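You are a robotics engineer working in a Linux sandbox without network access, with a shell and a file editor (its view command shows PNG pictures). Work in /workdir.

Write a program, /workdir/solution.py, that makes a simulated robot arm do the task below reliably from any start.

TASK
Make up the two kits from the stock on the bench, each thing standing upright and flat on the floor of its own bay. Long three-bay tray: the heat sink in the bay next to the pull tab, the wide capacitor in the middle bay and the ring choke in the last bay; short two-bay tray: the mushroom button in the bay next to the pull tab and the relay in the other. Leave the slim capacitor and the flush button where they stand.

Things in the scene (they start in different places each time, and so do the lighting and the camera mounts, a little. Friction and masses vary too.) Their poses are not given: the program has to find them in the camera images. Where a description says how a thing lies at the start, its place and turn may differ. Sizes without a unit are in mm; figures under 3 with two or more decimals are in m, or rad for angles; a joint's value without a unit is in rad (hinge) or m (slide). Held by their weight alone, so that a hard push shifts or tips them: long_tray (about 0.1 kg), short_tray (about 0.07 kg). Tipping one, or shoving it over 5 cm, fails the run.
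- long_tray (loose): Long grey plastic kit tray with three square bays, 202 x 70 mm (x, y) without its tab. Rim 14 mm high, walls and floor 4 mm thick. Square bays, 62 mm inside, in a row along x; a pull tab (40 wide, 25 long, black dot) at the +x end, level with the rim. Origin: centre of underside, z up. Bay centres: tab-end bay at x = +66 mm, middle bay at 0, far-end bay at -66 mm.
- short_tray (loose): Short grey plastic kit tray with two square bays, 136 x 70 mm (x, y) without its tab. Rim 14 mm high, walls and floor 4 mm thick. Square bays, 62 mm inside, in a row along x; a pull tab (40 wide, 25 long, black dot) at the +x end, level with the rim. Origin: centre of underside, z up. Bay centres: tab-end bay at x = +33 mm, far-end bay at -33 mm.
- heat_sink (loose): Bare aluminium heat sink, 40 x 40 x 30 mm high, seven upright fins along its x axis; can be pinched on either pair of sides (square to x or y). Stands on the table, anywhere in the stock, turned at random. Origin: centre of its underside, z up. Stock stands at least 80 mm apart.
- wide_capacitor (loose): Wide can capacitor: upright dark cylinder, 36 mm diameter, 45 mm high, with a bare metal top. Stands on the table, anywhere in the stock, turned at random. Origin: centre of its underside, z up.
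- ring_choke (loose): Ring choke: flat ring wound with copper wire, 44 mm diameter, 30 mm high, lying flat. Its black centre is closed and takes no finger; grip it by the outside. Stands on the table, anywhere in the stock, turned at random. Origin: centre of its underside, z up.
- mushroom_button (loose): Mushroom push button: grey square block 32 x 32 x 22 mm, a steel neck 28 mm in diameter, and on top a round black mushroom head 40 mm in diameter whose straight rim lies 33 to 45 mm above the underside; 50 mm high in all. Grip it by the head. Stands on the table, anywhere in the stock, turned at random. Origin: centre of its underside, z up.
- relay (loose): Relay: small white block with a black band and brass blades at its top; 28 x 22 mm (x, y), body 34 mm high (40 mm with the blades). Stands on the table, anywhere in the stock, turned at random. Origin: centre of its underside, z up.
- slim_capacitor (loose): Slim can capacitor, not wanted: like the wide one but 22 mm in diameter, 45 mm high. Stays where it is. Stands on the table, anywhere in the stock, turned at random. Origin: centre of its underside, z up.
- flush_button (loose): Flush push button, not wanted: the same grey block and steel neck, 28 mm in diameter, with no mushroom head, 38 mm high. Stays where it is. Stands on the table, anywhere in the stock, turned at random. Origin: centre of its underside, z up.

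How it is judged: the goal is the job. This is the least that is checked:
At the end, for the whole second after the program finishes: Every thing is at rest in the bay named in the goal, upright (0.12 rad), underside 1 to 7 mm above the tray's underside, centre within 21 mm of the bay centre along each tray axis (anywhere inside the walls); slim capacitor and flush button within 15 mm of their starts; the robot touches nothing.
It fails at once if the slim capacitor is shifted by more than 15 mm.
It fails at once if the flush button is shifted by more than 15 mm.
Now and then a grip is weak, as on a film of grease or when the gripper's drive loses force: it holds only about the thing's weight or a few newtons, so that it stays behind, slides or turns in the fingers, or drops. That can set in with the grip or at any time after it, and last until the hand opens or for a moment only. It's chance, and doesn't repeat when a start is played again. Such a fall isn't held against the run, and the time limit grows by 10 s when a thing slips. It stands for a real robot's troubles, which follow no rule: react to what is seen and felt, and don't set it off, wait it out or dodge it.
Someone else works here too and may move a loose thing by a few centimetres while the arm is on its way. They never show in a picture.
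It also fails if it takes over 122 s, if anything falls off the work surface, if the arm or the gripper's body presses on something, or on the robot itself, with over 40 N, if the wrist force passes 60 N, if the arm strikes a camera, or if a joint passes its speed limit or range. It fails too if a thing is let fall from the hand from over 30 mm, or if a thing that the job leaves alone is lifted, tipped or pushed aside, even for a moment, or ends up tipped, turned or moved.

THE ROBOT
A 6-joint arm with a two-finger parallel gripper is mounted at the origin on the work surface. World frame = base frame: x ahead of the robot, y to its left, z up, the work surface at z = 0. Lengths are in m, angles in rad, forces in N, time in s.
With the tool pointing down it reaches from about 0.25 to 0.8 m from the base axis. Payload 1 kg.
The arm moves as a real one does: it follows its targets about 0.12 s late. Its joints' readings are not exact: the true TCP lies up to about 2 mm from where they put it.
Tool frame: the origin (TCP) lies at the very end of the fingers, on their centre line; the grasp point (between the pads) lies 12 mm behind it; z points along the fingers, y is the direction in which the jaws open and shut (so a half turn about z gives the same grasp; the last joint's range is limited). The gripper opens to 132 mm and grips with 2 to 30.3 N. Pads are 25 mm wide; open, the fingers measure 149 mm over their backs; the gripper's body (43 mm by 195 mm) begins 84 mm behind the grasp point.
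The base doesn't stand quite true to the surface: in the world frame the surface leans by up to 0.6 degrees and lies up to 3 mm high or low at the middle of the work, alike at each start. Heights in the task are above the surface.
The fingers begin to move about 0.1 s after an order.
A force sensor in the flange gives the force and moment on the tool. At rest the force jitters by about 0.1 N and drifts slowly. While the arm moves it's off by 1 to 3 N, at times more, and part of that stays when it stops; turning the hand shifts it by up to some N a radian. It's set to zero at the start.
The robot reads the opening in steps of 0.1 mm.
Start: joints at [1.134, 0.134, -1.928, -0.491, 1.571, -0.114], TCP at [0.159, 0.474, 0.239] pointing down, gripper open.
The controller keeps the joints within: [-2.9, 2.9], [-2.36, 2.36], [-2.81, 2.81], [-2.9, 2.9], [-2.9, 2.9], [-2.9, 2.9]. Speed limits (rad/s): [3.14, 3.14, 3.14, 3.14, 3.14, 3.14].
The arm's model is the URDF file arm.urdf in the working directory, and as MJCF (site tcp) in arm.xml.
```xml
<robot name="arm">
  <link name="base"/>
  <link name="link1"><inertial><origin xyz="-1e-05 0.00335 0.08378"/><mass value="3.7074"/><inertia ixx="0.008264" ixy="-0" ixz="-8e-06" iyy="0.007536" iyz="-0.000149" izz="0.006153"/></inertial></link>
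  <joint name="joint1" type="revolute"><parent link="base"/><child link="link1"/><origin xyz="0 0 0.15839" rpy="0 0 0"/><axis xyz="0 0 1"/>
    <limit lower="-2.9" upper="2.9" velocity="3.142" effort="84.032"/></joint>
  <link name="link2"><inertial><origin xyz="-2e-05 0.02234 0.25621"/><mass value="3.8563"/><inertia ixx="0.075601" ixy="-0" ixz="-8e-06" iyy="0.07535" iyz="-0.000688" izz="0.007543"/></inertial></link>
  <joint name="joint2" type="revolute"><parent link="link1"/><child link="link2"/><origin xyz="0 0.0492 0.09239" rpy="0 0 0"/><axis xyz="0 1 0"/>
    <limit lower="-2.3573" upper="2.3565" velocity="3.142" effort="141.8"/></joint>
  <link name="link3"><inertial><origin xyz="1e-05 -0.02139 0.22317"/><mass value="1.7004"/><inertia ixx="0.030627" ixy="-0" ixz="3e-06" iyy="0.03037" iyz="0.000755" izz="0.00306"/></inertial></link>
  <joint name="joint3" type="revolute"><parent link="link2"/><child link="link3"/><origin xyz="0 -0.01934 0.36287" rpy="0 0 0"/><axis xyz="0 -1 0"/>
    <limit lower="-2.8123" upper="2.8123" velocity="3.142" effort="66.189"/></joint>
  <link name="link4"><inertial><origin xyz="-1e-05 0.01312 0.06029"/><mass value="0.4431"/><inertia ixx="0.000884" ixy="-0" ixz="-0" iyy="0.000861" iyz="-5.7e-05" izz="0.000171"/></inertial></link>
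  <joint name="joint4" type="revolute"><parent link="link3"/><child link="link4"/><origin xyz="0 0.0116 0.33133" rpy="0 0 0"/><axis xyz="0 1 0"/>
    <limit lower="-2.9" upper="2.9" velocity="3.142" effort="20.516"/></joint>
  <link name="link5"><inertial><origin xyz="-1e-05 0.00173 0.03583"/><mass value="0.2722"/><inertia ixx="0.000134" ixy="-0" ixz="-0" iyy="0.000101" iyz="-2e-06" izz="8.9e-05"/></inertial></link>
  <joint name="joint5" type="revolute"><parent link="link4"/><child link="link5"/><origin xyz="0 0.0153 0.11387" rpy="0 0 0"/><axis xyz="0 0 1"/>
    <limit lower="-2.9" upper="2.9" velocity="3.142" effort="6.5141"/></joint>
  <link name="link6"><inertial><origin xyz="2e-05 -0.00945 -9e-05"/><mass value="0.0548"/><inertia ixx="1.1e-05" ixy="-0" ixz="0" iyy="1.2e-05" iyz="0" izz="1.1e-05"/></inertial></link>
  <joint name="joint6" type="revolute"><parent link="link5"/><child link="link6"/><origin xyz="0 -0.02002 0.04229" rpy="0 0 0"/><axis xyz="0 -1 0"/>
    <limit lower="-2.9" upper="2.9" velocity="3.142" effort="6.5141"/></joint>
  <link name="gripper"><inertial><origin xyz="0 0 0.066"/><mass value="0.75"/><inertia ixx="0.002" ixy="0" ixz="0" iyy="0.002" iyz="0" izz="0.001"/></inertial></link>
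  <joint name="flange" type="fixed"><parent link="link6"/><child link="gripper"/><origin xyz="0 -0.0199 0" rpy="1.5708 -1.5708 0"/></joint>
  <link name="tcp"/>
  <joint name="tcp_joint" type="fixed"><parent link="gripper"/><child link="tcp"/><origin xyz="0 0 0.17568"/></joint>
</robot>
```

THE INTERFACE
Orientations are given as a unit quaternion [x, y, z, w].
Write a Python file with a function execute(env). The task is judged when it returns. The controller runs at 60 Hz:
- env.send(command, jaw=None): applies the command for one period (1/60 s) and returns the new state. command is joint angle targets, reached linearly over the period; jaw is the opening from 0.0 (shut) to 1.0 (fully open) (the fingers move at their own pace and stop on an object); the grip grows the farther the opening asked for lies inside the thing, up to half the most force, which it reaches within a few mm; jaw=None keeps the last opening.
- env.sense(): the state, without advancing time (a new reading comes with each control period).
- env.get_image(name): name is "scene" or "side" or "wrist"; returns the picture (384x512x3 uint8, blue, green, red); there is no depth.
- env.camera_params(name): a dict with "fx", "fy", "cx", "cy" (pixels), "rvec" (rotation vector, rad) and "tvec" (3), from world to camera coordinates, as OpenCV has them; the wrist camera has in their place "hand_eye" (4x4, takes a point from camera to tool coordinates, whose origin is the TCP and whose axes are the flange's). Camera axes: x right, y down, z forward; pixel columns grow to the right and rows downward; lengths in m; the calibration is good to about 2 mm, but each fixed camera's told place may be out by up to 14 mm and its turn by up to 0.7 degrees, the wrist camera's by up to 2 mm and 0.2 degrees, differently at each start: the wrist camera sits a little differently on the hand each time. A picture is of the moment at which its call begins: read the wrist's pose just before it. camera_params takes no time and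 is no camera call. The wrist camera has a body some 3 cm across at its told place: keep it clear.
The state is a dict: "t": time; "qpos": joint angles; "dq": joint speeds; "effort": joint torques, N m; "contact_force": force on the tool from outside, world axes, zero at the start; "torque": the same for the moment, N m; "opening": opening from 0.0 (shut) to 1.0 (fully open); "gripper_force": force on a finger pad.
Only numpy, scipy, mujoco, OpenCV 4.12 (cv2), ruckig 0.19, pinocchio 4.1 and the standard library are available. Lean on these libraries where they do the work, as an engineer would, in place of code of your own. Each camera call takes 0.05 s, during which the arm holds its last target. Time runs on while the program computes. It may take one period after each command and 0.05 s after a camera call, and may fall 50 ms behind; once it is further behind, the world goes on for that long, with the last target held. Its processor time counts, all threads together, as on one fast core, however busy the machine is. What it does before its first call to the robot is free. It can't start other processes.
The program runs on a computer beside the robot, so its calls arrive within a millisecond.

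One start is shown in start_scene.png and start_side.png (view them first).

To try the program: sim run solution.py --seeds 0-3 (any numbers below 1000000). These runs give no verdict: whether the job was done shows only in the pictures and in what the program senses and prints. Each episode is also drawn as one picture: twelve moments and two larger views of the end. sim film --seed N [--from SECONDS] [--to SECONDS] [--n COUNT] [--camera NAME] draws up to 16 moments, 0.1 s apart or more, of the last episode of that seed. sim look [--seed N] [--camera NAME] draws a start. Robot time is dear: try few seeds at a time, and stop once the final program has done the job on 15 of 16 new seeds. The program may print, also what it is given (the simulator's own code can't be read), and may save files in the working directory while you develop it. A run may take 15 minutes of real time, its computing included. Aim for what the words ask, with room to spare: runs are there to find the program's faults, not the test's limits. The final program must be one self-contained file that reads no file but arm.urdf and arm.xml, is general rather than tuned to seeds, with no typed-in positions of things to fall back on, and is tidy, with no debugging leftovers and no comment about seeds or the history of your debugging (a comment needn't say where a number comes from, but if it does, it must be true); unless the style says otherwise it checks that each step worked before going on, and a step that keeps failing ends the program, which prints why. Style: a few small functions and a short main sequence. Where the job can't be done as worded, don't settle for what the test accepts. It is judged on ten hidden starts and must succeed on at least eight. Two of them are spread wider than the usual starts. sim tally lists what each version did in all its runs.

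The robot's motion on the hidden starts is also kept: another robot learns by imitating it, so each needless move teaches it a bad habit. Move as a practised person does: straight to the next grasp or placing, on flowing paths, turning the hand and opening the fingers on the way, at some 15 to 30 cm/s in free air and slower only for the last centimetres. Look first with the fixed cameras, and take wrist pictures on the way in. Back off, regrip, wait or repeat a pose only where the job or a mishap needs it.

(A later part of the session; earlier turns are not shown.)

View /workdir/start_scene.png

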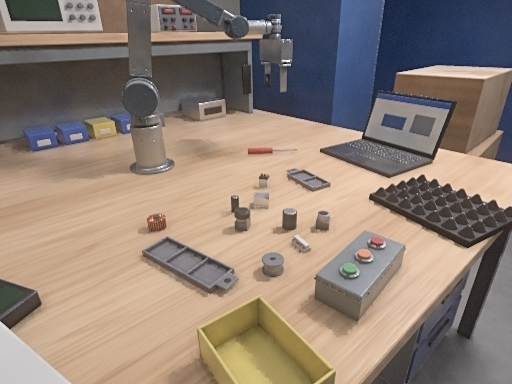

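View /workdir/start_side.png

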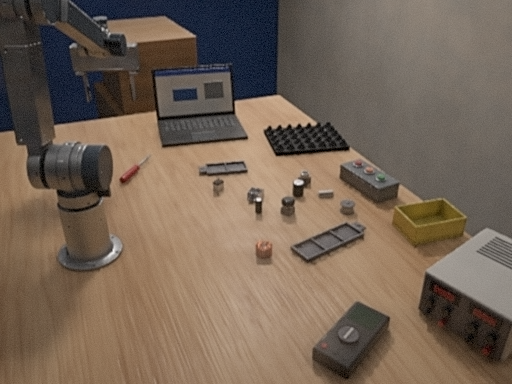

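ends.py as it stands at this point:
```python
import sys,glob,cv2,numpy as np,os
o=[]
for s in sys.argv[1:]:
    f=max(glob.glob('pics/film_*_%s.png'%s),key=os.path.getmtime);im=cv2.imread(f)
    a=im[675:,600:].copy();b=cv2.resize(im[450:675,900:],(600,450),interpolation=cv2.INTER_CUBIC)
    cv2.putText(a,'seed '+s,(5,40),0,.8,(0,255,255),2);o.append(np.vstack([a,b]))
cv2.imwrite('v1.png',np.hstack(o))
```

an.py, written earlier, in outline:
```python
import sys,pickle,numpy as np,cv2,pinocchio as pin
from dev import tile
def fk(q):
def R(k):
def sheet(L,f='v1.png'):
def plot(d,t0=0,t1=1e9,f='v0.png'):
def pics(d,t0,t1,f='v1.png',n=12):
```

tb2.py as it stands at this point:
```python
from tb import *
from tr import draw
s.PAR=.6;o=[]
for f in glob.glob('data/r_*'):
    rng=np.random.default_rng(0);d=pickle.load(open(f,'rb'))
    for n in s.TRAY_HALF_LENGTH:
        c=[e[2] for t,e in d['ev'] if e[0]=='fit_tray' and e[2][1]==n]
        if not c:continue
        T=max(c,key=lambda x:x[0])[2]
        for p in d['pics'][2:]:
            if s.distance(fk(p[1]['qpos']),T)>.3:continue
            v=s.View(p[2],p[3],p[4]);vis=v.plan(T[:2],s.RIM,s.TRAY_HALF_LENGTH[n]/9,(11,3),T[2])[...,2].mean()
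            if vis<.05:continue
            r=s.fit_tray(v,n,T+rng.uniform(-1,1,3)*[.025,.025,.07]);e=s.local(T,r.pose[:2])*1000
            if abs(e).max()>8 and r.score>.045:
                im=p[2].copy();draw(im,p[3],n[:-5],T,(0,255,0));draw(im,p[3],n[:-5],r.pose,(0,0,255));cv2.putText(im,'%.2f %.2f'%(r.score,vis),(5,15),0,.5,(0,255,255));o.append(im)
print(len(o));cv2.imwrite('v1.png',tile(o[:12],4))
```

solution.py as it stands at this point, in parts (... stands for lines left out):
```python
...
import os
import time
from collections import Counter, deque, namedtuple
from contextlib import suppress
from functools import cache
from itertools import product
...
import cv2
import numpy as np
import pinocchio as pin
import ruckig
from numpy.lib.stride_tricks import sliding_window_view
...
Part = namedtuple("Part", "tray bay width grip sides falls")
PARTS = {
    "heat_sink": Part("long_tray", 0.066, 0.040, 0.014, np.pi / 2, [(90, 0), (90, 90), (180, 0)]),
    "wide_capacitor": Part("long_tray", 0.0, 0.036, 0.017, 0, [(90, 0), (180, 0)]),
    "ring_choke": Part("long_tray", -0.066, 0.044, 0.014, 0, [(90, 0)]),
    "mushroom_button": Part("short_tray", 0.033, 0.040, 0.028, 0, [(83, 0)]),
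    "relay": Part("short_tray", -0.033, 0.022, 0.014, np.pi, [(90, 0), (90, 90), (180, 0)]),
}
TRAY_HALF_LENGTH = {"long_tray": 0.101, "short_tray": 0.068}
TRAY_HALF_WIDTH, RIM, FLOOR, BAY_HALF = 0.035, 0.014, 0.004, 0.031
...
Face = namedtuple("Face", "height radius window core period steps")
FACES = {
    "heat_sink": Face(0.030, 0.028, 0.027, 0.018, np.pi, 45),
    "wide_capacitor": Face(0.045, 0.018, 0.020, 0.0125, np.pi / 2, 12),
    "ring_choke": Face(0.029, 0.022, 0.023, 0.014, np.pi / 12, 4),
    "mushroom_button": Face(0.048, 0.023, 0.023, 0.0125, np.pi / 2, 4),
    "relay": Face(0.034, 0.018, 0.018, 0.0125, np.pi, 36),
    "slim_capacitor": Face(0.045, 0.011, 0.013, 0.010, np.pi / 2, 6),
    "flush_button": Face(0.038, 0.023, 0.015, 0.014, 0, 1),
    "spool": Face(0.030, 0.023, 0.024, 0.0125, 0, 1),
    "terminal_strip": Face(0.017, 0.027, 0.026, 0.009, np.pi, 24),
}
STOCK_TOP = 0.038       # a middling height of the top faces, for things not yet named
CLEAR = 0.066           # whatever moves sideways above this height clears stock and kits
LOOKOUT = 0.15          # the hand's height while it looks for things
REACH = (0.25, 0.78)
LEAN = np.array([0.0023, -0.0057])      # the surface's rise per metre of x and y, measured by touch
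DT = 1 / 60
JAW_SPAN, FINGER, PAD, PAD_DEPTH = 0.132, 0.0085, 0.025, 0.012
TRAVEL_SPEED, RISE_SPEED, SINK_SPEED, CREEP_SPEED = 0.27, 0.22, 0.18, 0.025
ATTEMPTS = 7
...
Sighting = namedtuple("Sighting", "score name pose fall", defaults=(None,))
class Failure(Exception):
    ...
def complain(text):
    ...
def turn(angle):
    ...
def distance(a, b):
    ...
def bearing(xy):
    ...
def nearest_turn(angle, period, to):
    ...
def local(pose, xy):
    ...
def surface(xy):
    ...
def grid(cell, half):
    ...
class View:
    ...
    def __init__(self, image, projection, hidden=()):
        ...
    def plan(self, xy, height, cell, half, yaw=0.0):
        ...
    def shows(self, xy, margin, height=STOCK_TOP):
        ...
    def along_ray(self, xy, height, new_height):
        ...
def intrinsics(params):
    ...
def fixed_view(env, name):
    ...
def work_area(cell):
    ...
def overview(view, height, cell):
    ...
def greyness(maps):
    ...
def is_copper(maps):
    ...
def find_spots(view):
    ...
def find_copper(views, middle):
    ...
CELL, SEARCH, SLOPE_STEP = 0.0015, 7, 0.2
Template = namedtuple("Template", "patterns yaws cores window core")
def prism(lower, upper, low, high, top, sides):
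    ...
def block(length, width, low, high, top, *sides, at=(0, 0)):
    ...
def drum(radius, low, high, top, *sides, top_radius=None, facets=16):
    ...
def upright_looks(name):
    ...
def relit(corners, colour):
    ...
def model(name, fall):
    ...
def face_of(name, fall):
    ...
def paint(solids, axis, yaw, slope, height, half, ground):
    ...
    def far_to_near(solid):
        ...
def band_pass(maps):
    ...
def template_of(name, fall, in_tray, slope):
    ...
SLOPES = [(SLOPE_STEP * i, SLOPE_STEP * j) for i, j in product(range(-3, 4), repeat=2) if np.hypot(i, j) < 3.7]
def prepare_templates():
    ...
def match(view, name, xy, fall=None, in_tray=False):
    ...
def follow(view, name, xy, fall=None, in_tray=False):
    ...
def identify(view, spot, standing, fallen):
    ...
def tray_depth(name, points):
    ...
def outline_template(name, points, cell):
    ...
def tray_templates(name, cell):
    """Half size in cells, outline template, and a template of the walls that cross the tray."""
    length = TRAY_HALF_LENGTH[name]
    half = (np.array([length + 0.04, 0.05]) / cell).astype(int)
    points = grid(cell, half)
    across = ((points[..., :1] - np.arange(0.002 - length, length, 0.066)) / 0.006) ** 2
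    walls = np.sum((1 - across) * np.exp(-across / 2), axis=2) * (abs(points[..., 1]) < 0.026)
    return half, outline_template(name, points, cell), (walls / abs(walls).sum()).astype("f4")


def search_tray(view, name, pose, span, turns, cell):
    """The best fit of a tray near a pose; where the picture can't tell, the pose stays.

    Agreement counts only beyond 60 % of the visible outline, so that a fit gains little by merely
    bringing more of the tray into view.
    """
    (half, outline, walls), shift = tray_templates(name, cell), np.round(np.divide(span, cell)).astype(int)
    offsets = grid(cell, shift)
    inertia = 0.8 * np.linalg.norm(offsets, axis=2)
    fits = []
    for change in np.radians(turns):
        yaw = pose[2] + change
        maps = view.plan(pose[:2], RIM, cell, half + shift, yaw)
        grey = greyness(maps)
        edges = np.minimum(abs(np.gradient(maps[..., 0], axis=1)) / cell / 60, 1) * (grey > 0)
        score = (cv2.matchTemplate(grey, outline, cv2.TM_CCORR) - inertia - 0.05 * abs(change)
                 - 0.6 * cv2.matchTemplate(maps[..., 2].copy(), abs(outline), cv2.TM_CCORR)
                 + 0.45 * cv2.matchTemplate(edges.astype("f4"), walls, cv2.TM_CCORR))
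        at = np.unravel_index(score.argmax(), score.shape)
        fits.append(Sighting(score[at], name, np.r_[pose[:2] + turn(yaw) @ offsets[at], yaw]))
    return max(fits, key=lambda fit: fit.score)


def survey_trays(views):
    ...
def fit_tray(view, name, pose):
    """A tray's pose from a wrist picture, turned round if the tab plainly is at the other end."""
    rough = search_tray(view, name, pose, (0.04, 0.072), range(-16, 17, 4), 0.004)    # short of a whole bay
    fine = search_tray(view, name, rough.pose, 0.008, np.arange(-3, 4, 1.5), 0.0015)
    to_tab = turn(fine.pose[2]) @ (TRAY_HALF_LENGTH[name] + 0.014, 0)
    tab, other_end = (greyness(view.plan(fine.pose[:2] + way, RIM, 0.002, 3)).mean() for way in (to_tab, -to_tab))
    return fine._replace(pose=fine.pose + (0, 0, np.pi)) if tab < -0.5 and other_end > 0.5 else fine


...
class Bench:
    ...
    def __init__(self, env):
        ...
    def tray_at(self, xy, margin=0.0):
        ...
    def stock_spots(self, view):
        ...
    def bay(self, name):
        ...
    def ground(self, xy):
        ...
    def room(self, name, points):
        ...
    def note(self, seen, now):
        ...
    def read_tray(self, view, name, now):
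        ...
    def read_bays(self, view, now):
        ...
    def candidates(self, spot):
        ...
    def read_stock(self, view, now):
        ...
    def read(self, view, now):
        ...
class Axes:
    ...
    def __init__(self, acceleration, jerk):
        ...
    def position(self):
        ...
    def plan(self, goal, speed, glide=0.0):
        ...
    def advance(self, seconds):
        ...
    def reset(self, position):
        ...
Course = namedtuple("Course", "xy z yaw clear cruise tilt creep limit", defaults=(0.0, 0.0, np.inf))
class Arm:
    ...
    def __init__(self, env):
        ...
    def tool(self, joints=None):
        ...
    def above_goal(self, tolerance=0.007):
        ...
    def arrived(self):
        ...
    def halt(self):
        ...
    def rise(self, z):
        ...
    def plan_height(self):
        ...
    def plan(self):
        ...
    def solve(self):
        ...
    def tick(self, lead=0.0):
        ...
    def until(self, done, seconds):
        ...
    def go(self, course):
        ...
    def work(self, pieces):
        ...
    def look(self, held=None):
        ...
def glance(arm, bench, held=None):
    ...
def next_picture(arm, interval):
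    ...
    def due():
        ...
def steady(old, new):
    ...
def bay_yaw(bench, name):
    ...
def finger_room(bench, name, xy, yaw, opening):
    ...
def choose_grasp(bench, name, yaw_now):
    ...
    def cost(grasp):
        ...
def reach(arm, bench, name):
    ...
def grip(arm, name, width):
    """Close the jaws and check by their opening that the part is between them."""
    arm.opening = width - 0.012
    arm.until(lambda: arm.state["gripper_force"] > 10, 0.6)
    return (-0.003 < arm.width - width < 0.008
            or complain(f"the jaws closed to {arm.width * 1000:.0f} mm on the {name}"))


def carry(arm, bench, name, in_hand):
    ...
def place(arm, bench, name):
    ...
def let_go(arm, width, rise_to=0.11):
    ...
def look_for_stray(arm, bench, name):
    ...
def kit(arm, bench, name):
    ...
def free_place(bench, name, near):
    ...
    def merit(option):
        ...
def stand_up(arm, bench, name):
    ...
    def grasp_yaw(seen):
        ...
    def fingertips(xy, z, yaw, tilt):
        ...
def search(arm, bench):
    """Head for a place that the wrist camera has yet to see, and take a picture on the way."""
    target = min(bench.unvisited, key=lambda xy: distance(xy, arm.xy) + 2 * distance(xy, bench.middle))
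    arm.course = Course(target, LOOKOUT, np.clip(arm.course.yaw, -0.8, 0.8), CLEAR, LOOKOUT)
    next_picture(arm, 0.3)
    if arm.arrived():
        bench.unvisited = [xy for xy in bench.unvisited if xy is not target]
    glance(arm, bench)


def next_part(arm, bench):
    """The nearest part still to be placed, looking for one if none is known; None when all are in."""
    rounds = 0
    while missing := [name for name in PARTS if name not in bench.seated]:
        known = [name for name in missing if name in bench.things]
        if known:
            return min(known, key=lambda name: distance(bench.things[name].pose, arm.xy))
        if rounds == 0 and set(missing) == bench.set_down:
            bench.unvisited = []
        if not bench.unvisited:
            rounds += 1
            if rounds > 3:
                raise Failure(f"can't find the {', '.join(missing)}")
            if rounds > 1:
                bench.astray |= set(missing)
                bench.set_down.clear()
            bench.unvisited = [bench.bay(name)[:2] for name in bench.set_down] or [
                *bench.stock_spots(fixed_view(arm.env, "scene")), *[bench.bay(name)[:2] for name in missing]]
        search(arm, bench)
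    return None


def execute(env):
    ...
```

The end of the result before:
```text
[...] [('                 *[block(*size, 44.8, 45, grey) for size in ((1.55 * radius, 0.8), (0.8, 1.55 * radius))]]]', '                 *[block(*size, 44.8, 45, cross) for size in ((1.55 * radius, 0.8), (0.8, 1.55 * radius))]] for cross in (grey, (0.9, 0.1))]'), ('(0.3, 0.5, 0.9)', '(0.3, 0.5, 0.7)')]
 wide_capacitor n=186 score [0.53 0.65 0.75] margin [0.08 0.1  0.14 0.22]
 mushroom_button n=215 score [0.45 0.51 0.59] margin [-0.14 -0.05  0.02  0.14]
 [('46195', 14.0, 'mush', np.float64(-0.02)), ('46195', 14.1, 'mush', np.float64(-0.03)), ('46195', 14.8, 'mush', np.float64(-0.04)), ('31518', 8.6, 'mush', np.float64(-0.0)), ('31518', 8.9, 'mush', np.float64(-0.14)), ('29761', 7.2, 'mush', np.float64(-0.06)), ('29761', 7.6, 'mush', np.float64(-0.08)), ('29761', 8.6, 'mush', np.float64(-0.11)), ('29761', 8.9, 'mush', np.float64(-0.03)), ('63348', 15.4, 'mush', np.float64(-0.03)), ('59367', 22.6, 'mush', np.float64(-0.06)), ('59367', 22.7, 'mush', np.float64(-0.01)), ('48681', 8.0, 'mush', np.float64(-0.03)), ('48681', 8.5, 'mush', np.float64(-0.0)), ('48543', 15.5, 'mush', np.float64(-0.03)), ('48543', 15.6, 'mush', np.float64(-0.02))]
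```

```bash
cd /workdir && python3 - <<'E'
s=open('solution.py').read()
def rep(a,b):
    global s
    assert s.count(a)==1,a
    s=s.replace(a,b)
rep("""    return (-0.003 < arm.width - width < 0.008
            or complain(f"the jaws closed to {arm.width * 1000:.0f} mm on the {name}"))
""","""    return abs(arm.width - width) < 0.003 or complain(f"the jaws closed to {arm.width * 1000:.0f} mm on the {name}")
""")
rep("by their opening that the part is between them","by their opening that the right part is between them")
rep("""    target = min(bench.unvisited, key=lambda xy: distance(xy, arm.xy) + 2 * distance(xy, bench.middle))
""","""    def cost(xy):
        explained = any(distance(xy, seen.pose) < 0.04 for seen in bench.things.values())
        return explained + distance(xy, arm.xy) + 2 * distance(xy, bench.middle)

    target = min(bench.unvisited, key=cost)
""")
rep("    rounds = 0\n","    rounds = Counter()      # rounds of searching, counted afresh whenever a part turns up in its bay\n")
rep("if rounds == 0 and set","if not rounds and set")
rep("            rounds += 1\n            if rounds > 3:","            rounds[len(missing)] += 1\n            if rounds[len(missing)] > 3:")
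rep("            if rounds > 1:","            if rounds[len(missing)] > 1:")
open('solution.py','w').write(s)
print(max(map(len,s.splitlines())))
E
md5sum solution.py; sim run solution.py --seeds 2000-2003 | grep -v drawn; python3 ends.py 2000 2001 2002 2003
```

View /workdir/v1.png

```text
119
e54c19ba81296e5e77b405ccf12bd628  solution.py
seed 2000: ran (32.35 s, 0.4 s of it while the program computed)
  peaks (forces smoothed over 0.04 s; joint_speed as a share of its limit): {'wrist_N': 8.52, 'joint_speed': 0.59}; upsets: ['heat_sink was moved 18 mm at 2.1 s']
  printed:
    the heat_sink slipped out of the fingers
    the wide_capacitor slipped out of the fingers
    both kits are made up
seed 2001: ran (31.01 s, 0.62 s of it while the program computed)
  peaks (forces smoothed over 0.04 s; joint_speed as a share of its limit): {'wrist_N': 21.75, 'joint_speed': 0.31}
  printed:
    the ring_choke touched down 10 mm early
    the mushroom_button does not stand where it seemed to
    both kits are made up
seed 2002: ran (26.65 s, 0.4 s of it while the program computed)
  peaks (forces smoothed over 0.04 s; joint_speed as a share of its limit): {'wrist_N': 17.11, 'joint_speed': 0.38}
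  printed:
    both kits are made up
seed 2003: ran (28.32 s, 0.4 s of it while the program computed)
  peaks (forces smoothed over 0.04 s; joint_speed as a share of its limit): {'wrist_N': 13.59, 'joint_speed': 0.35}
  printed:
    both kits are made up
4 run
```

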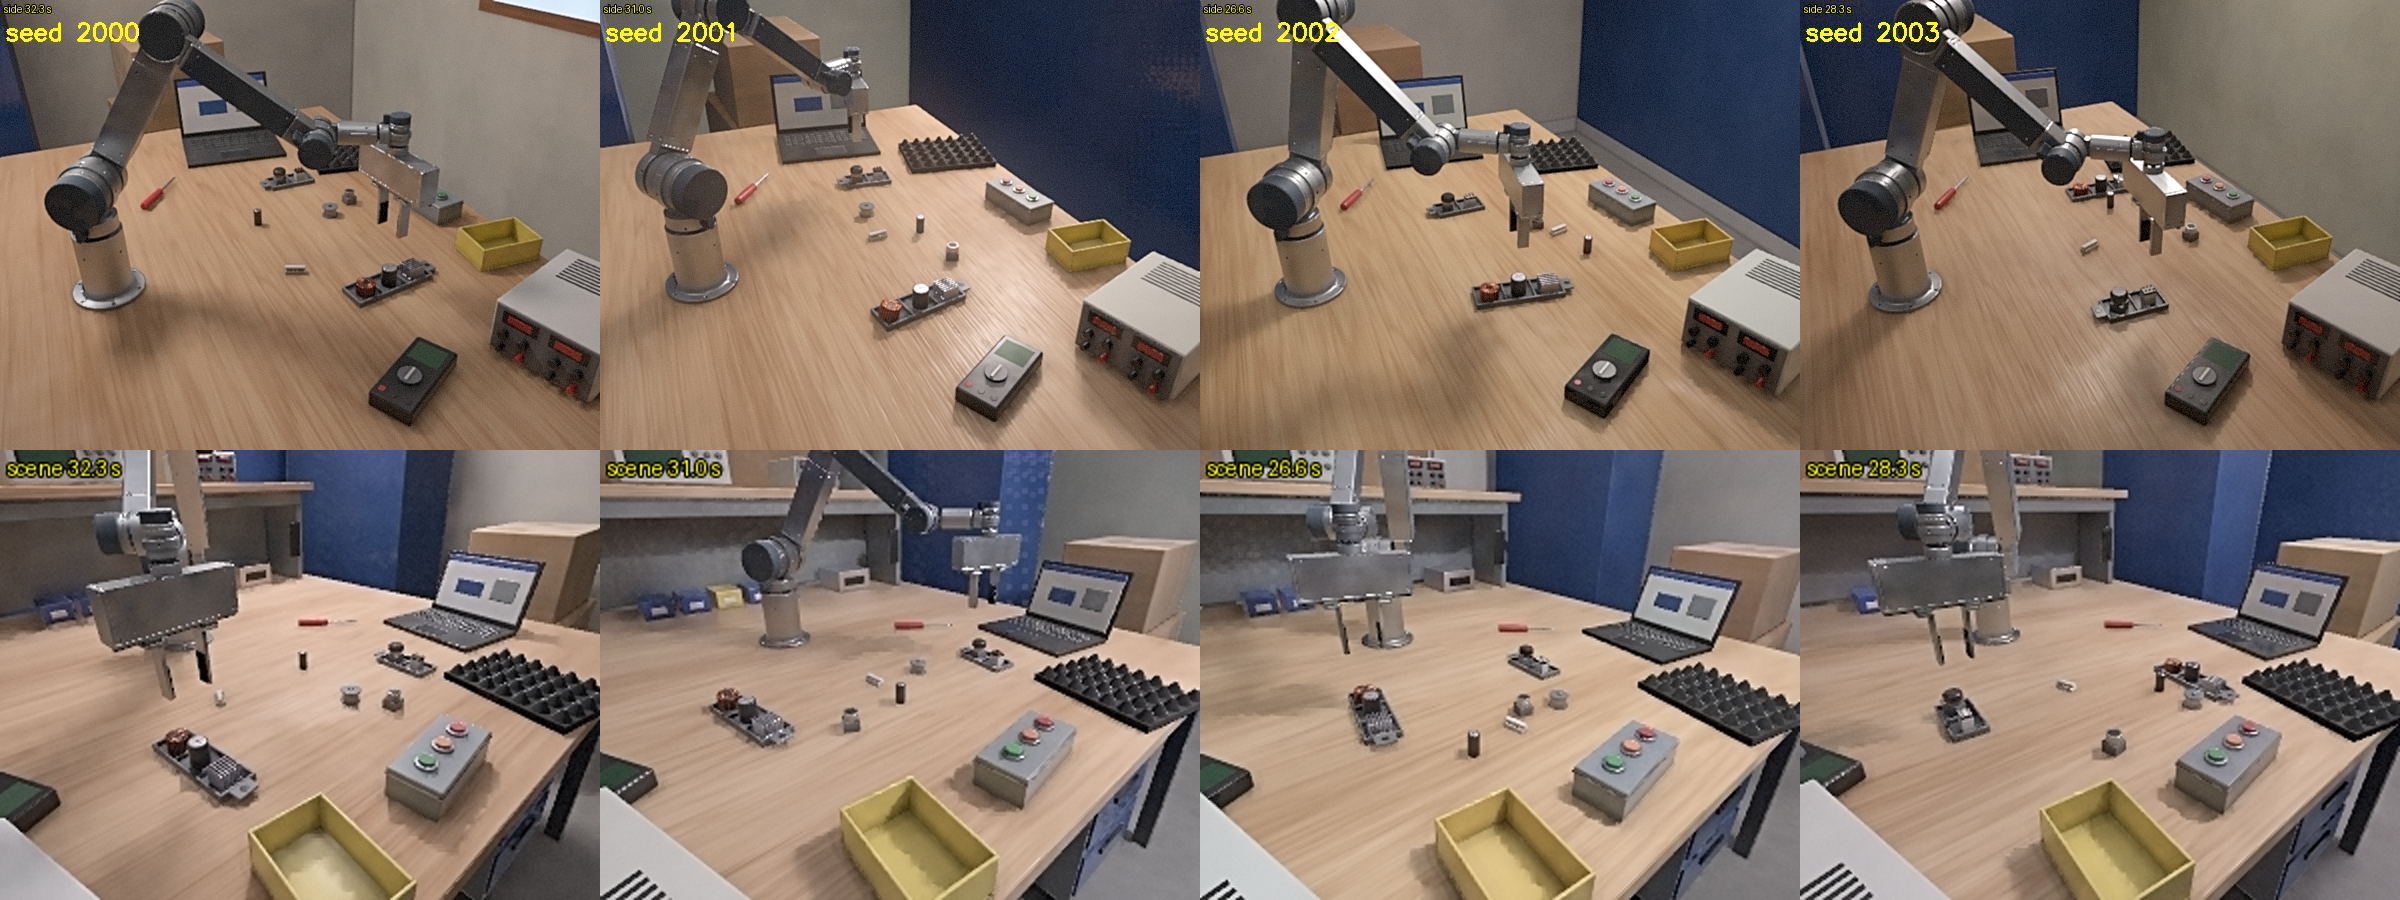

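```bash
cd /workdir && sim film --seed 2001 --from 5 --to 12.5 --n 16 --camera wrist; python3 -c "
import cv2,glob,os
f=max(glob.glob('pics/film_*_2001.png'),key=os.path.getmtime);print(f)
"; ls -t pics | head -3
```

```text
picture: /workdir/pics/part_1_2001.png
pics/film_85_2001.png
part_1_2001.png
film_85_2003.png
film_85_2002.png
```

View /workdir/pics/part_1_2001.png

```bash
cd /workdir && sim run dbg.py --seeds 2001 | grep -v drawn | tee out.txt; k=$(awk '$1=="log"{print $2}' out.txt); python3 an.py $k 0 13
```

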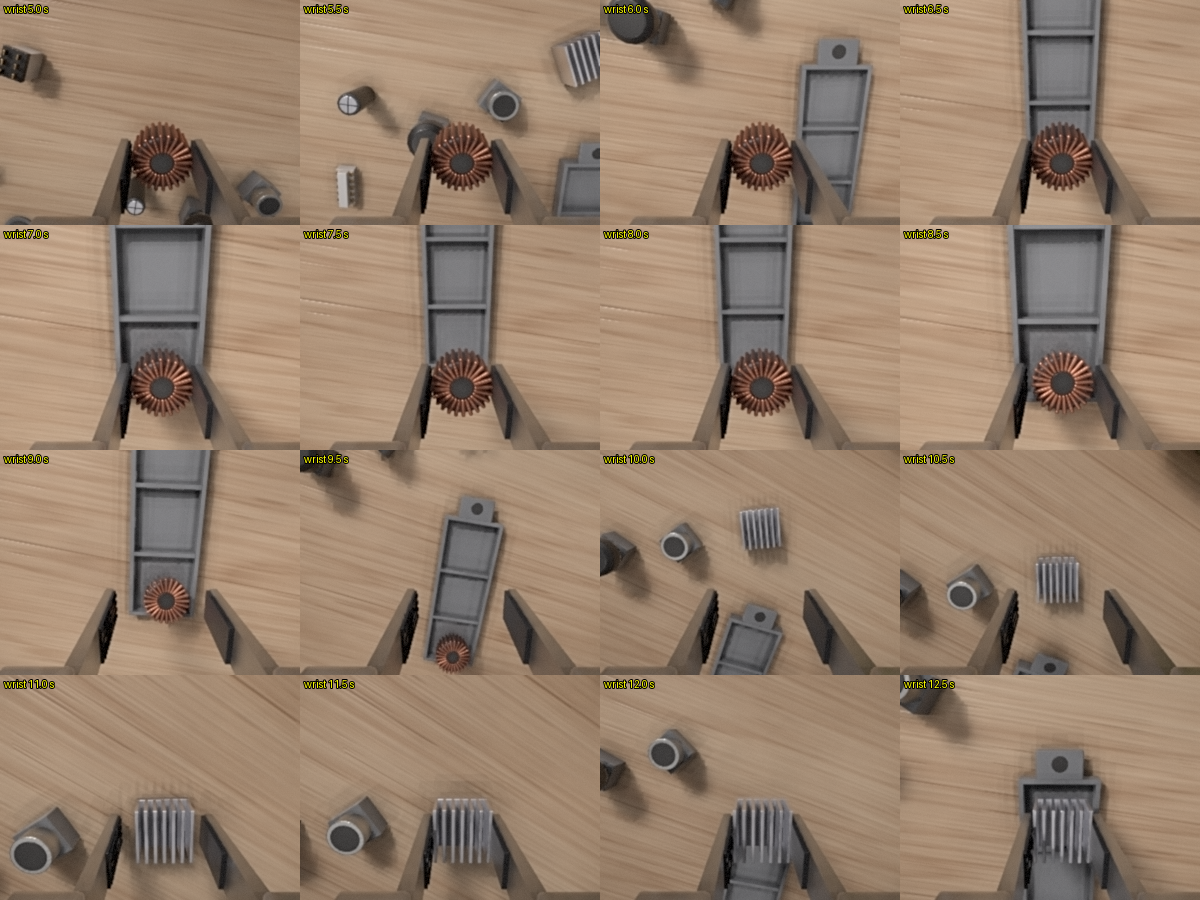

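```text
seed 2001: ran (31.29 s, 1.02 s of it while the program computed)
  peaks (forces smoothed over 0.04 s; joint_speed as a share of its limit): {'wrist_N': 21.53, 'joint_speed': 0.31}
  printed:
    6.82 the ring_choke touched down 10 mm early
    19.48 the mushroom_button does not stand where it seemed to
    29.60 both kits are made up
    log 61262 ring:9.8 ring:8.2 heat:1.0 rela:0.5 wide:1.6 mush:1.3
1 run

0.00 ['survey_trays', [], {'long_tray': array([ 0.41961528, -0.2698701 ,  0.16580628]), 'short_tray': array([0.53199541, 0.34454667, 3.01941961])}] 
1.52 short:0.19(531,342,173) 
1.58 spool:0.33(459,153,0) 
2.02 short:0.20(531,340,173) 
2.08 spool:0.66(460,152,0) 
2.10 mushr:0.69(569,218,0) 
2.12 slim_:0.31(459,45,15) 
2.52 short:0.28(531,340,173) 
2.58 spool:0.58(460,153,0) 
2.60 wide_:0.63(571,215,8) 
2.62 slim_:0.38(535,-58,75) 
2.63 ring_:0.27(684,43,11) 
2.65 relay:0.27(533,-42,170) 
2.67 slim_:0.71(555,10,15) 
2.68 relay:0.38(682,143,165) 
2.70 termi:0.11(422,16,75) 
3.02 mushr:0.65(574,211,0) ring_:0.65(684,43,11) 
3.08 relay:0.12(582,-102,50) 
3.10 relay:0.47(681,142,165) 
3.12 slim_:0.16(490,40,15) 
3.37 ring_:0.64(684,43,11) relay:0.58(680,143,165) 
3.72 ring_:0.61(683,43,11) relay:0.65(680,143,165) 
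3.88 ring_:0.59(684,44,11) relay:0.44(679,144,165) ['reach', ['ring_choke'], True] 
4.18 ['grip', ['ring_choke', 0.044], True] 
4.58 relay:0.62(679,143,170) 
5.12 flush:0.57(570,-134,0) 
5.18 slim_:0.30(534,-61,15) 
5.65 long_:0.10(418,-271,10) 
5.72 heat_:0.50(624,-205,32) 
5.73 mushr:0.48(526,-68,68) 
5.75 flush:0.75(571,-134,0) 
5.77 termi:0.43(437,23,8) 
5.78 slim_:0.56(551,8,75) 
5.98 long_:0.18(417,-274,10) 
6.05 mushr:0.51(525,-67,0) 
6.07 flush:0.16(549,-146,0) 
6.32 long_:0.22(409,-275,10) 
6.82 ['carry', ['ring_choke', np.float64(-0.00010303434916796764)], np.float64(0.00979059511433)] ['touch', 'ring_choke', True, np.float64(0.00979059511433)] ['the ring_choke touched down 10 mm early'] 
7.43 long_:0.22(410,-273,10) 
7.50 B-ring_:0.02(398,-275,4) B-ring_:0.24(403,-272,188)[90, 0] 
7.77 long_:0.23(412,-273,10) 
7.83 B-ring_:0.03(398,-275,4) B-ring_:0.23(421,-270,8)[90, 0] 
8.35 ['carry', ['ring_choke', np.float64(-0.00010303434916796764)], np.float64(0.008239534255299268)] ['touch', 'ring_choke', True, np.float64(0.008239534255299268)] 
8.90 long_:0.17(416,-273,10) 
8.97 B-ring_:0.66(344,-286,0) B-ring_:0.35(343,-288,270)[90, 0] 
9.40 long_:0.24(419,-272,10) 
9.90 long_:0.18(422,-273,10) 
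9.97 heat_:0.70(629,-203,32) 
9.98 flush:0.75(574,-132,0) 
10.00 flush:0.22(537,-80,0) 
10.25 long_:0.05(421,-273,10) 
10.32 heat_:0.71(626,-204,32) 
10.33 flush:0.79(572,-132,0) 
10.35 slim_:0.25(555,-87,75) 
10.60 heat_:0.70(625,-205,32) flush:0.83(572,-134,0) 
10.82 heat_:0.62(626,-204,32) flush:0.82(572,-134,0) ['reach', ['heat_sink'], True] 
11.12 ['grip', ['heat_sink', 0.04], True] 
11.52 flush:0.84(570,-132,0) 
11.85 flush:0.79(570,-134,0) spool:0.21(543,-97,0) 
12.18 long_:0.06(417,-274,10) 
12.25 flush:0.82(570,-133,0) 
12.88 ['carry', ['heat_sink', np.float64(0.00010932919498139133)], np.float64(0.0009778326606532453)] ['touch', 'heat_sink', True, np.float64(0.0009778326606532453)]
```

```bash
cd /workdir && cat tb.py; python3 - <<'E'
from an import *
G={};exec(open('solution.py').read(),G)
d=R(61262);o=[]
for t in(5.98,6.32,7.43,8.9,9.4,9.9):
    p=min(d['pics'],key=lambda p:abs(p[1]['t']-t));v=G['View'](p[2],p[3],p[4])
    m=v.plan(np.array([.419,-.273]),.014,.0005,(300,110),np.radians(10))
    im=cv2.cvtColor(np.clip(np.exp(m[...,0])*1.3*(.4+.6*m[...,2]),0,255).astype('u1'),8)
    for u in(-101,-97,-35,-31,31,35,97,101):cv2.line(im,(300+2*u,0),(300+2*u,60),(0,0,255))
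    for w in(-35,35):cv2.line(im,(0,110+2*w),(600,110+2*w),(0,255,0))
    cv2.putText(im,str(t),(5,15),0,.5,(0,255,255));o.append(im)
cv2.imwrite('v1.png',np.vstack([np.hstack(o[:3]),np.hstack(o[3:])]))
for a,b in((6.65,7.0),(8.2,8.5),(12.75,13.0)):
  for l in d['log']:
    s=l[2]
    if a<s['t']<b:print('%.2f'%s['t'],(fk(s['qpos'])*1000).round(1)[:3],np.round(s['contact_force'],1),np.round(s['torque'],3))
  print()
E
```

View /workdir/v1.png

```text
import glob,sys,os
os.environ['OPENBLAS_NUM_THREADS']='1'
from an import *
import solution as s
def one(a):
    f,par=a;rng=np.random.default_rng(0);out=[]
    d=R(f[7:-4])
    for n in s.TRAY_HALF_LENGTH:
        c=[e[2] for t,e in d['ev'] if e[0]=='fit_tray' and e[2][1]==n]
        if not c:continue
        T=max(c,key=lambda x:x[0])[2]
        for p in d['pics'][2:]:
            if s.distance(fk(p[1]['qpos']),T)>.3:continue
            v=s.View(p[2],p[3],p[4]);vis=v.plan(T[:2],s.RIM,s.TRAY_HALF_LENGTH[n]/9,(11,3),T[2])[...,2].mean()
            if vis<.05:continue
            r=s.fit_tray(v,n,T+rng.uniform(-1,1,3)*[.025,.025,.07]);e=s.local(T,r.pose[:2])*1000
            out.append((vis,r.score,*abs(e),abs(r.pose[2]-T[2])*57.3,len(p[4])>4))
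    return out
if __name__=='__main__':
  from multiprocessing import Pool
  for par in[0]:
    with Pool(4) as P:o=np.array(sum(P.map(one,[(f,par) for f in glob.glob('data/r_*')]),[]))
    print('PAR',par)
    for lo,hi in[(-1,.04),(.04,.06),(.06,.075),(.075,.12),(.12,1)]:
        q=o[(o[:,1]>lo)&(o[:,1]<=hi)]
        if len(q):print(lo,hi,len(q),'held',int(q[:,5].sum()),'vis',np.median(q[:,0]).round(2),'u',np.percentile(q[:,2],[50,90,100]).round(1),'v',np.percentile(q[:,3],[50,90,100]).round(1),'yaw',np.percentile(q[:,4],[50,90,100]).round(1),'bad',int((q[:,2:4].max(1)>8).sum()))
6.67 [ 346.6 -286.8   47.4] [ 3.6  0.9 -0.4] [-0.027  0.076  0.093]
6.68 [ 345.9 -286.9   44.6] [ 4.4  1.  -1.1] [-0.028  0.073  0.086]
6.70 [ 345.4 -287.    41.9] [ 3.9  0.7 -1.3] [-0.016  0.06   0.097]
6.72 [ 345.  -287.    39.4] [ 4.5  0.5 -1.5] [-0.013  0.066  0.099]
6.73 [ 344.7 -287.    37.1] [ 4.3  0.3 -1.7] [-0.018  0.053  0.095]
6.75 [ 344.5 -287.    35. ] [ 4.4  0.  -1.9] [-0.006  0.054  0.105]
6.77 [ 344.3 -287.    33.2] [ 4.7 -0.1 -1.9] [-0.007  0.045  0.094]
6.78 [ 344.2 -286.9   31.5] [ 3.8 -0.4 -1.5] [-0.016  0.033  0.099]
6.80 [ 344.2 -286.9   30.1] [ 4.5 -0.6 -1.1] [-0.022  0.033  0.089]
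6.82 [ 344.3 -286.9   29. ] [4.6 1.6 4.7] [ 0.242 -0.075  0.074]
6.83 [ 344.6 -287.2   28.3] [6.2 1.  6.8] [ 0.23  -0.238  0.077]
6.85 [ 344.8 -287.5   27.8] [6.7 0.8 7. ] [ 0.071 -0.344  0.086]
6.87 [ 344.8 -287.5   27.4] [6.9 0.  6.5] [-0.008 -0.417  0.11 ]
6.88 [ 344.8 -287.5   27.4] [ 6.2 -0.2  5.8] [ 0.006 -0.254  0.102]
6.90 [ 344.8 -287.5   27.4] [5.2 0.  5.4] [-0.104 -0.135  0.106]
6.92 [ 344.7 -287.4   27.6] [ 4.8 -1.6  4.1] [-0.288 -0.094  0.12 ]
6.93 [ 344.5 -287.2   27.7] [ 4.8 -1.1  3.2] [-0.195 -0.052  0.115]
6.95 [ 344.3 -287.    27.8] [ 4.5 -0.5  1.4] [-0.131 -0.031  0.11 ]
6.97 [ 344.1 -286.8   28. ] [ 4.  -0.2 -0.3] [-0.07   0.01   0.105]
6.98 [ 343.9 -286.5   28.2] [ 3.7  0.3 -0.8] [0.024 0.034 0.102]

8.22 [ 345.3 -287.9   41.4] [ 4.   0.2 -2.3] [-0.01   0.019  0.099]
8.23 [ 345.2 -287.8   38.9] [ 3.8  0.5 -1.6] [-0.004  0.035  0.095]
8.25 [ 345.1 -287.7   36.6] [ 3.8  0.6 -1.8] [-0.012  0.034  0.1  ]
8.27 [ 345.  -287.6   34.5] [ 3.9  0.6 -1.7] [-0.004  0.03   0.094]
8.28 [ 344.9 -287.5   32.6] [ 3.8 -0.1 -1.9] [-0.005  0.032  0.101]
8.30 [ 344.8 -287.5   31. ] [ 3.8  0.4 -1.9] [-0.005  0.031  0.091]
8.32 [ 344.7 -287.4   29.5] [ 3.6  0.3 -2.7] [0.003 0.03  0.09 ]
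8.33 [ 344.7 -287.4   28.3] [ 3.6  0.2 -2.1] [-0.     0.041  0.092]
8.35 [ 344.9 -287.4   27.5] [4.3 1.4 4. ] [ 0.297 -0.063  0.07 ]
8.37 [ 345.3 -287.6   27. ] [5.6 1.5 6. ] [ 0.312 -0.167  0.065]
8.38 [ 345.6 -287.6   26.5] [6.3 1.8 5.6] [ 0.3   -0.262  0.067]
8.40 [ 345.7 -287.6   26.3] [6.8 1.7 6. ] [ 0.25  -0.401  0.07 ]
8.42 [ 345.7 -287.6   26.2] [5.3 0.5 5.6] [ 0.078 -0.245  0.085]
8.43 [ 345.7 -287.6   26.2] [5.  0.8 5.5] [ 0.083 -0.11   0.082]
8.45 [ 345.6 -287.6   26.3] [5.4 0.3 5.2] [-0.012 -0.203  0.087]
8.47 [ 345.4 -287.4   26.2] [ 3.7 -0.3  1.1] [-0.051  0.003  0.102]
8.48 [ 345.1 -287.1   25.9] [ 3.2  0.8 -0.2] [0.036 0.073 0.103]

12.77 [ 486.8 -262.4   23.5] [ 3.4  0.2 -1.3] [-0.011  0.028  0.095]
12.78 [ 486.8 -262.4   23.1] [ 3.7  0.  -0.8] [-0.016  0.028  0.102]
12.80 [ 486.8 -262.4   22.6] [ 3.6  0.4 -0.8] [-0.022  0.03   0.096]
12.82 [ 486.8 -262.4   22.2] [ 4.2 -0.  -0.9] [-0.017  0.023  0.095]
12.83 [ 486.8 -262.4   21.7] [ 4.  -0.5 -0.2] [-0.012  0.039  0.099]
12.85 [ 486.8 -262.4   21.3] [ 4.3 -0.4 -0.9] [-0.007  0.027  0.098]
12.87 [ 486.8 -262.4   20.8] [ 4.  -0.3 -0.4] [-0.023  0.028  0.1  ]
12.88 [ 486.8 -262.5   20.4] [-2.3  3.6 14.2] [0.508 0.944 0.097]
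12.90 [ 487.2 -262.7   20.4] [3.1 0.1 8.2] [0.084 0.192 0.093]
12.92 [ 487.5 -262.9   20.4] [ 1.1  1.3 12.2] [0.406 0.508 0.091]
12.93 [ 487.7 -263.    20.4] [ 2.3  1.4 10.8] [0.399 0.419 0.111]
12.95 [ 487.7 -263.    20.4] [2.8 0.7 8.9] [0.216 0.194 0.111]
12.97 [ 487.7 -263.    20.4] [2.4 0.3 9.5] [0.275 0.267 0.097]
12.98 [ 487.7 -263.    20.4] [2.4 0.6 9.3] [0.271 0.28  0.105]
```

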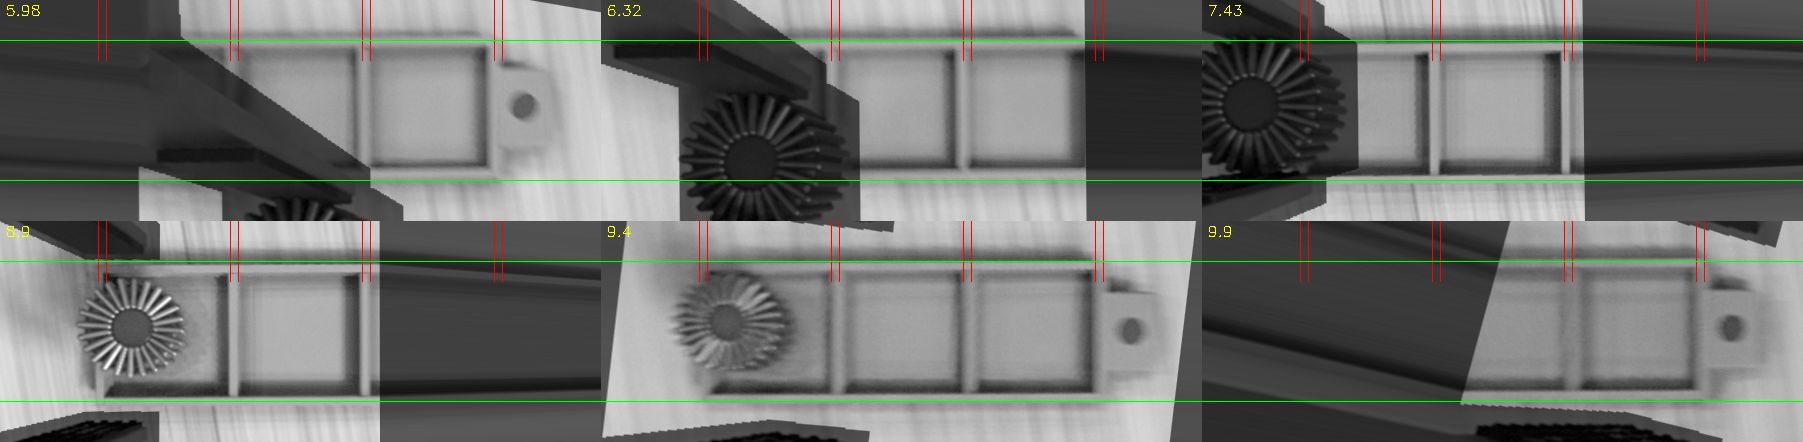

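```bash
cd /workdir && cat > tb2.py <<'E'
import glob,sys,os,pickle
os.environ['OPENBLAS_NUM_THREADS']='1'
from an import *
def load(subs):
    src=open('solution.py').read()
    for a,b in subs:
        assert a in src,a
        src=src.replace(a,b)
    G={};exec(src,G);return G
E0='edges = np.minimum(abs(np.gradient(maps[..., 0], axis=1)) / cell / 60, 1) * (grey > 0)'
def ridge(gain,span=0.012,sig=1.5,blur=2):
    return [(E0,E0+f'\n        if cell<.002:edges=np.clip((maps[...,0]-cv2.GaussianBlur(maps[...,0],(0,0),{blur}))*{gain},-1,1)*(grey>0)'),
    ('0.066)) / 0.006) ** 2',f'0.066)) / (0.006 if cell>.002 else {sig}*cell)) ** 2'),('rough.pose, 0.008,',f'rough.pose, {span},')]
V={'now':[],'r5':ridge(5),'r10':ridge(10),'r20':ridge(20)}
if os.path.exists('variants.py'):exec(open('variants.py').read())
def one(f):
    GS={k:load(v) for k,v in V.items()};s=GS['now'];out=[]
    d=R(f[7:-4])
    for n,H in s['TRAY_HALF_LENGTH'].items():
        c=[e[2] for t,e in d['ev'] if e[0]=='fit_tray' and e[2][1]==n]
        if not c:continue
        T=max(c,key=lambda x:x[0])[2];rng=np.random.default_rng(0);rows=[]
        for p in d['pics']:
            if p[0]!='wrist' or len(p)<5 or s['distance'](fk(p[1]['qpos']),T)>.25:continue
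            v=s['View'](p[2],p[3],p[4]);vis=v.plan(T[:2],.014,H/9,(11,3),T[2])[...,2].mean()
            if vis<.15:continue
            ends=sum(v.shows(T[:2]+s['turn'](T[2])@(k*H,0),.015,.014) for k in(-1,1))
            st=T+rng.uniform(-1,1,3)*[.012,.012,.04];r={k:G['fit_tray'](v,n,st) for k,G in GS.items()}
            rows.append((ends,len(p[4])>4,p[1]['t'],{k:np.r_[s['local'](T,x.pose[:2])*1000*np.sign(np.cos(T[2])),x.score] for k,x in r.items()}))
        out.append((f[7:-4],n,rows))
    return out
if __name__=='__main__':
    from multiprocessing import Pool
    with Pool(4) as P:O=sum(P.map(one,sorted(glob.glob('data/r_*'),key=os.path.getmtime)[-45:]),[])
    pickle.dump(O,open('tb2.pkl','wb'))
    for k in V:
        E=[];bad=[]
        for key,n,rows in O:
            full=[r[3][k] for r in rows if r[0]==2 and r[3][k][2]>.15]
            if len(full)<1:continue
            m=np.median(full,axis=0)
            for r in rows:
                if r[3][k][2]>.075:
                    e=r[3][k]-m;E.append((r[0],r[1],e[0],e[1],r[3][k][2]))
                    if abs(e[0])>6.5:bad.append((key,n[0],round(r[2],1),r[0],int(e[0]),round(float(r[3][k][2]),2)))
        E=np.array(E);print(k)
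        for ends in(0,1,2):
            q=E[E[:,0]==ends];print('  ends',ends,len(q),'u',np.percentile(q[:,2],[0,2,10,50,90,98,100]).round(1),'|v|',np.percentile(abs(q[:,3]),[50,90,98,100]).round(1),'score',np.percentile(q[:,4],[10,50]).round(2))
        print('  bad',len(bad),bad[:14])
E
time python3 tb2.py
```

```text
now
  ends 0 186 u [-12.3 -10.7  -2.7   0.1   2.6   4.2  13.4] |v| [ 1.7  5.7 15.6 17.5] score [0.09 0.13]
  ends 1 553 u [-11.4  -4.7  -1.6   0.2   1.9   3.2   6.7] |v| [ 1.4  3.9  7.7 17.4] score [0.11 0.2 ]
  ends 2 156 u [-9.9 -2.1 -1.3  0.   0.9  1.9  2.5] |v| [ 0.5  2.4  4.2 16.1] score [0.17 0.3 ]
  bad 22 [('60819', 's', 1.5, np.int64(1), 6, 0.24), ('29381', 's', 23.1, np.int64(0), -7, 0.09), ('31518', 'l', 23.0, np.int64(0), 13, 0.16), ('72273', 'l', 5.7, np.int64(0), -10, 0.27), ('72273', 'l', 6.3, np.int64(0), -10, 0.29), ('72273', 'l', 6.7, np.int64(0), -10, 0.3), ('72273', 'l', 7.0, np.int64(1), -10, 0.2), ('72273', 'l', 7.2, np.int64(1), -10, 0.18), ('72273', 'l', 8.1, np.int64(1), -10, 0.19), ('72273', 'l', 8.4, np.int64(0), -10, 0.2), ('72273', 'l', 9.8, np.int64(1), -11, 0.21), ('72273', 'l', 10.2, np.int64(1), -10, 0.14), ('72273', 'l', 12.5, np.int64(1), -10, 0.12), ('72273', 'l', 12.8, np.int64(0), -12, 0.21)]
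r5
  ends 0 220 u [-10.8 -10.5  -2.3  -0.1   2.3   3.7   5.9] |v| [ 2.1  6.1 16.2 20.6] score [0.1  0.19]
  ends 1 585 u [-11.4  -4.4  -1.8   0.    1.8   2.7   6. ] |v| [ 1.4  3.9  8.  17.4] score [0.15 0.28]
  ends 2 159 u [-9.9 -1.9 -1.   0.   0.9  1.8  2.6] |v| [ 0.5  2.4  4.2 16.1] score [0.27 0.42]
  bad 18 [('72273', 'l', 5.7, np.int64(0), -10, 0.36), ('72273', 'l', 6.3, np.int64(0), -10, 0.38), ('72273', 'l', 6.7, np.int64(0), -10, 0.41), ('72273', 'l', 7.0, np.int64(1), -10, 0.27), ('72273', 'l', 7.2, np.int64(1), -10, 0.26), ('72273', 'l', 8.1, np.int64(1), -10, 0.27), ('72273', 'l', 8.4, np.int64(0), -10, 0.29), ('72273', 'l', 9.8, np.int64(1), -11, 0.3), ('72273', 'l', 10.2, np.int64(1), -10, 0.23), ('72273', 'l', 10.5, np.int64(0), -9, 0.09), ('72273', 'l', 10.9, np.int64(0), -9, 0.09), ('72273', 'l', 11.2, np.int64(0), -10, 0.1), ('72273', 'l', 12.5, np.int64(1), -10, 0.18), ('72273', 'l', 12.8, np.int64(0), -10, 0.29)]
r10
  ends 0 223 u [-11.2 -10.9  -2.2   0.    2.3   3.8  10.7] |v| [ 2.1  6.3 16.2 20.7] score [0.11 0.2 ]
  ends 1 593 u [-11.8  -4.4  -1.8   0.    1.7   2.7   6. ] |v| [ 1.4  3.9  8.  17.5] score [0.16 0.31]
  ends 2 159 u [-10.3  -1.9  -1.    0.    0.9   1.8   2.6] |v| [ 0.5  2.4  4.2 16.1] score [0.31 0.46]
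  bad 19 [('45728', 's', 21.0, np.int64(0), 10, 0.1), ('72273', 'l', 5.7, np.int64(0), -11, 0.38), ('72273', 'l', 6.3, np.int64(0), -11, 0.39), ('72273', 'l', 6.7, np.int64(0), -10, 0.44), ('72273', 'l', 7.0, np.int64(1), -10, 0.29), ('72273', 'l', 7.2, np.int64(1), -11, 0.28), ('72273', 'l', 8.1, np.int64(1), -10, 0.3), ('72273', 'l', 8.4, np.int64(0), -10, 0.32), ('72273', 'l', 9.8, np.int64(1), -11, 0.32), ('72273', 'l', 10.2, np.int64(1), -10, 0.24), ('72273', 'l', 10.5, np.int64(0), -9, 0.1), ('72273', 'l', 10.9, np.int64(0), -10, 0.1), ('72273', 'l', 11.2, np.int64(0), -10, 0.11), ('72273', 'l', 12.5, np.int64(1), -10, 0.19)]
r20
  ends 0 224 u [-11.2 -10.9  -2.3   0.    2.3   3.8  10.7] |v| [ 2.1  6.4 16.2 20.7] score [0.12 0.21]
  ends 1 594 u [-11.8  -4.4  -1.8   0.1   1.7   2.7   6. ] |v| [ 1.4  4.   8.  17.5] score [0.17 0.32]
  ends 2 159 u [-10.3  -1.9  -1.    0.    0.9   1.8   2.6] |v| [ 0.5  2.4  4.2 16.1] score [0.32 0.48]
  bad 19 [('45728', 's', 21.0, np.int64(0), 10, 0.12), ('72273', 'l', 5.7, np.int64(0), -11, 0.38), ('72273', 'l', 6.3, np.int64(0), -11, 0.39), ('72273', 'l', 6.7, np.int64(0), -10, 0.46), ('72273', 'l', 7.0, np.int64(1), -10, 0.3), ('72273', 'l', 7.2, np.int64(1), -11, 0.29), ('72273', 'l', 8.1, np.int64(1), -10, 0.3), ('72273', 'l', 8.4, np.int64(0), -10, 0.33), ('72273', 'l', 9.8, np.int64(1), -11, 0.34), ('72273', 'l', 10.2, np.int64(1), -10, 0.25), ('72273', 'l', 10.5, np.int64(0), -9, 0.1), ('72273', 'l', 10.9, np.int64(0), -10, 0.1), ('72273', 'l', 11.2, np.int64(0), -10, 0.11), ('72273', 'l', 12.5, np.int64(1), -10, 0.19)]

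real	0m50.396s
user	3m0.580s
sys	0m2.895s
```

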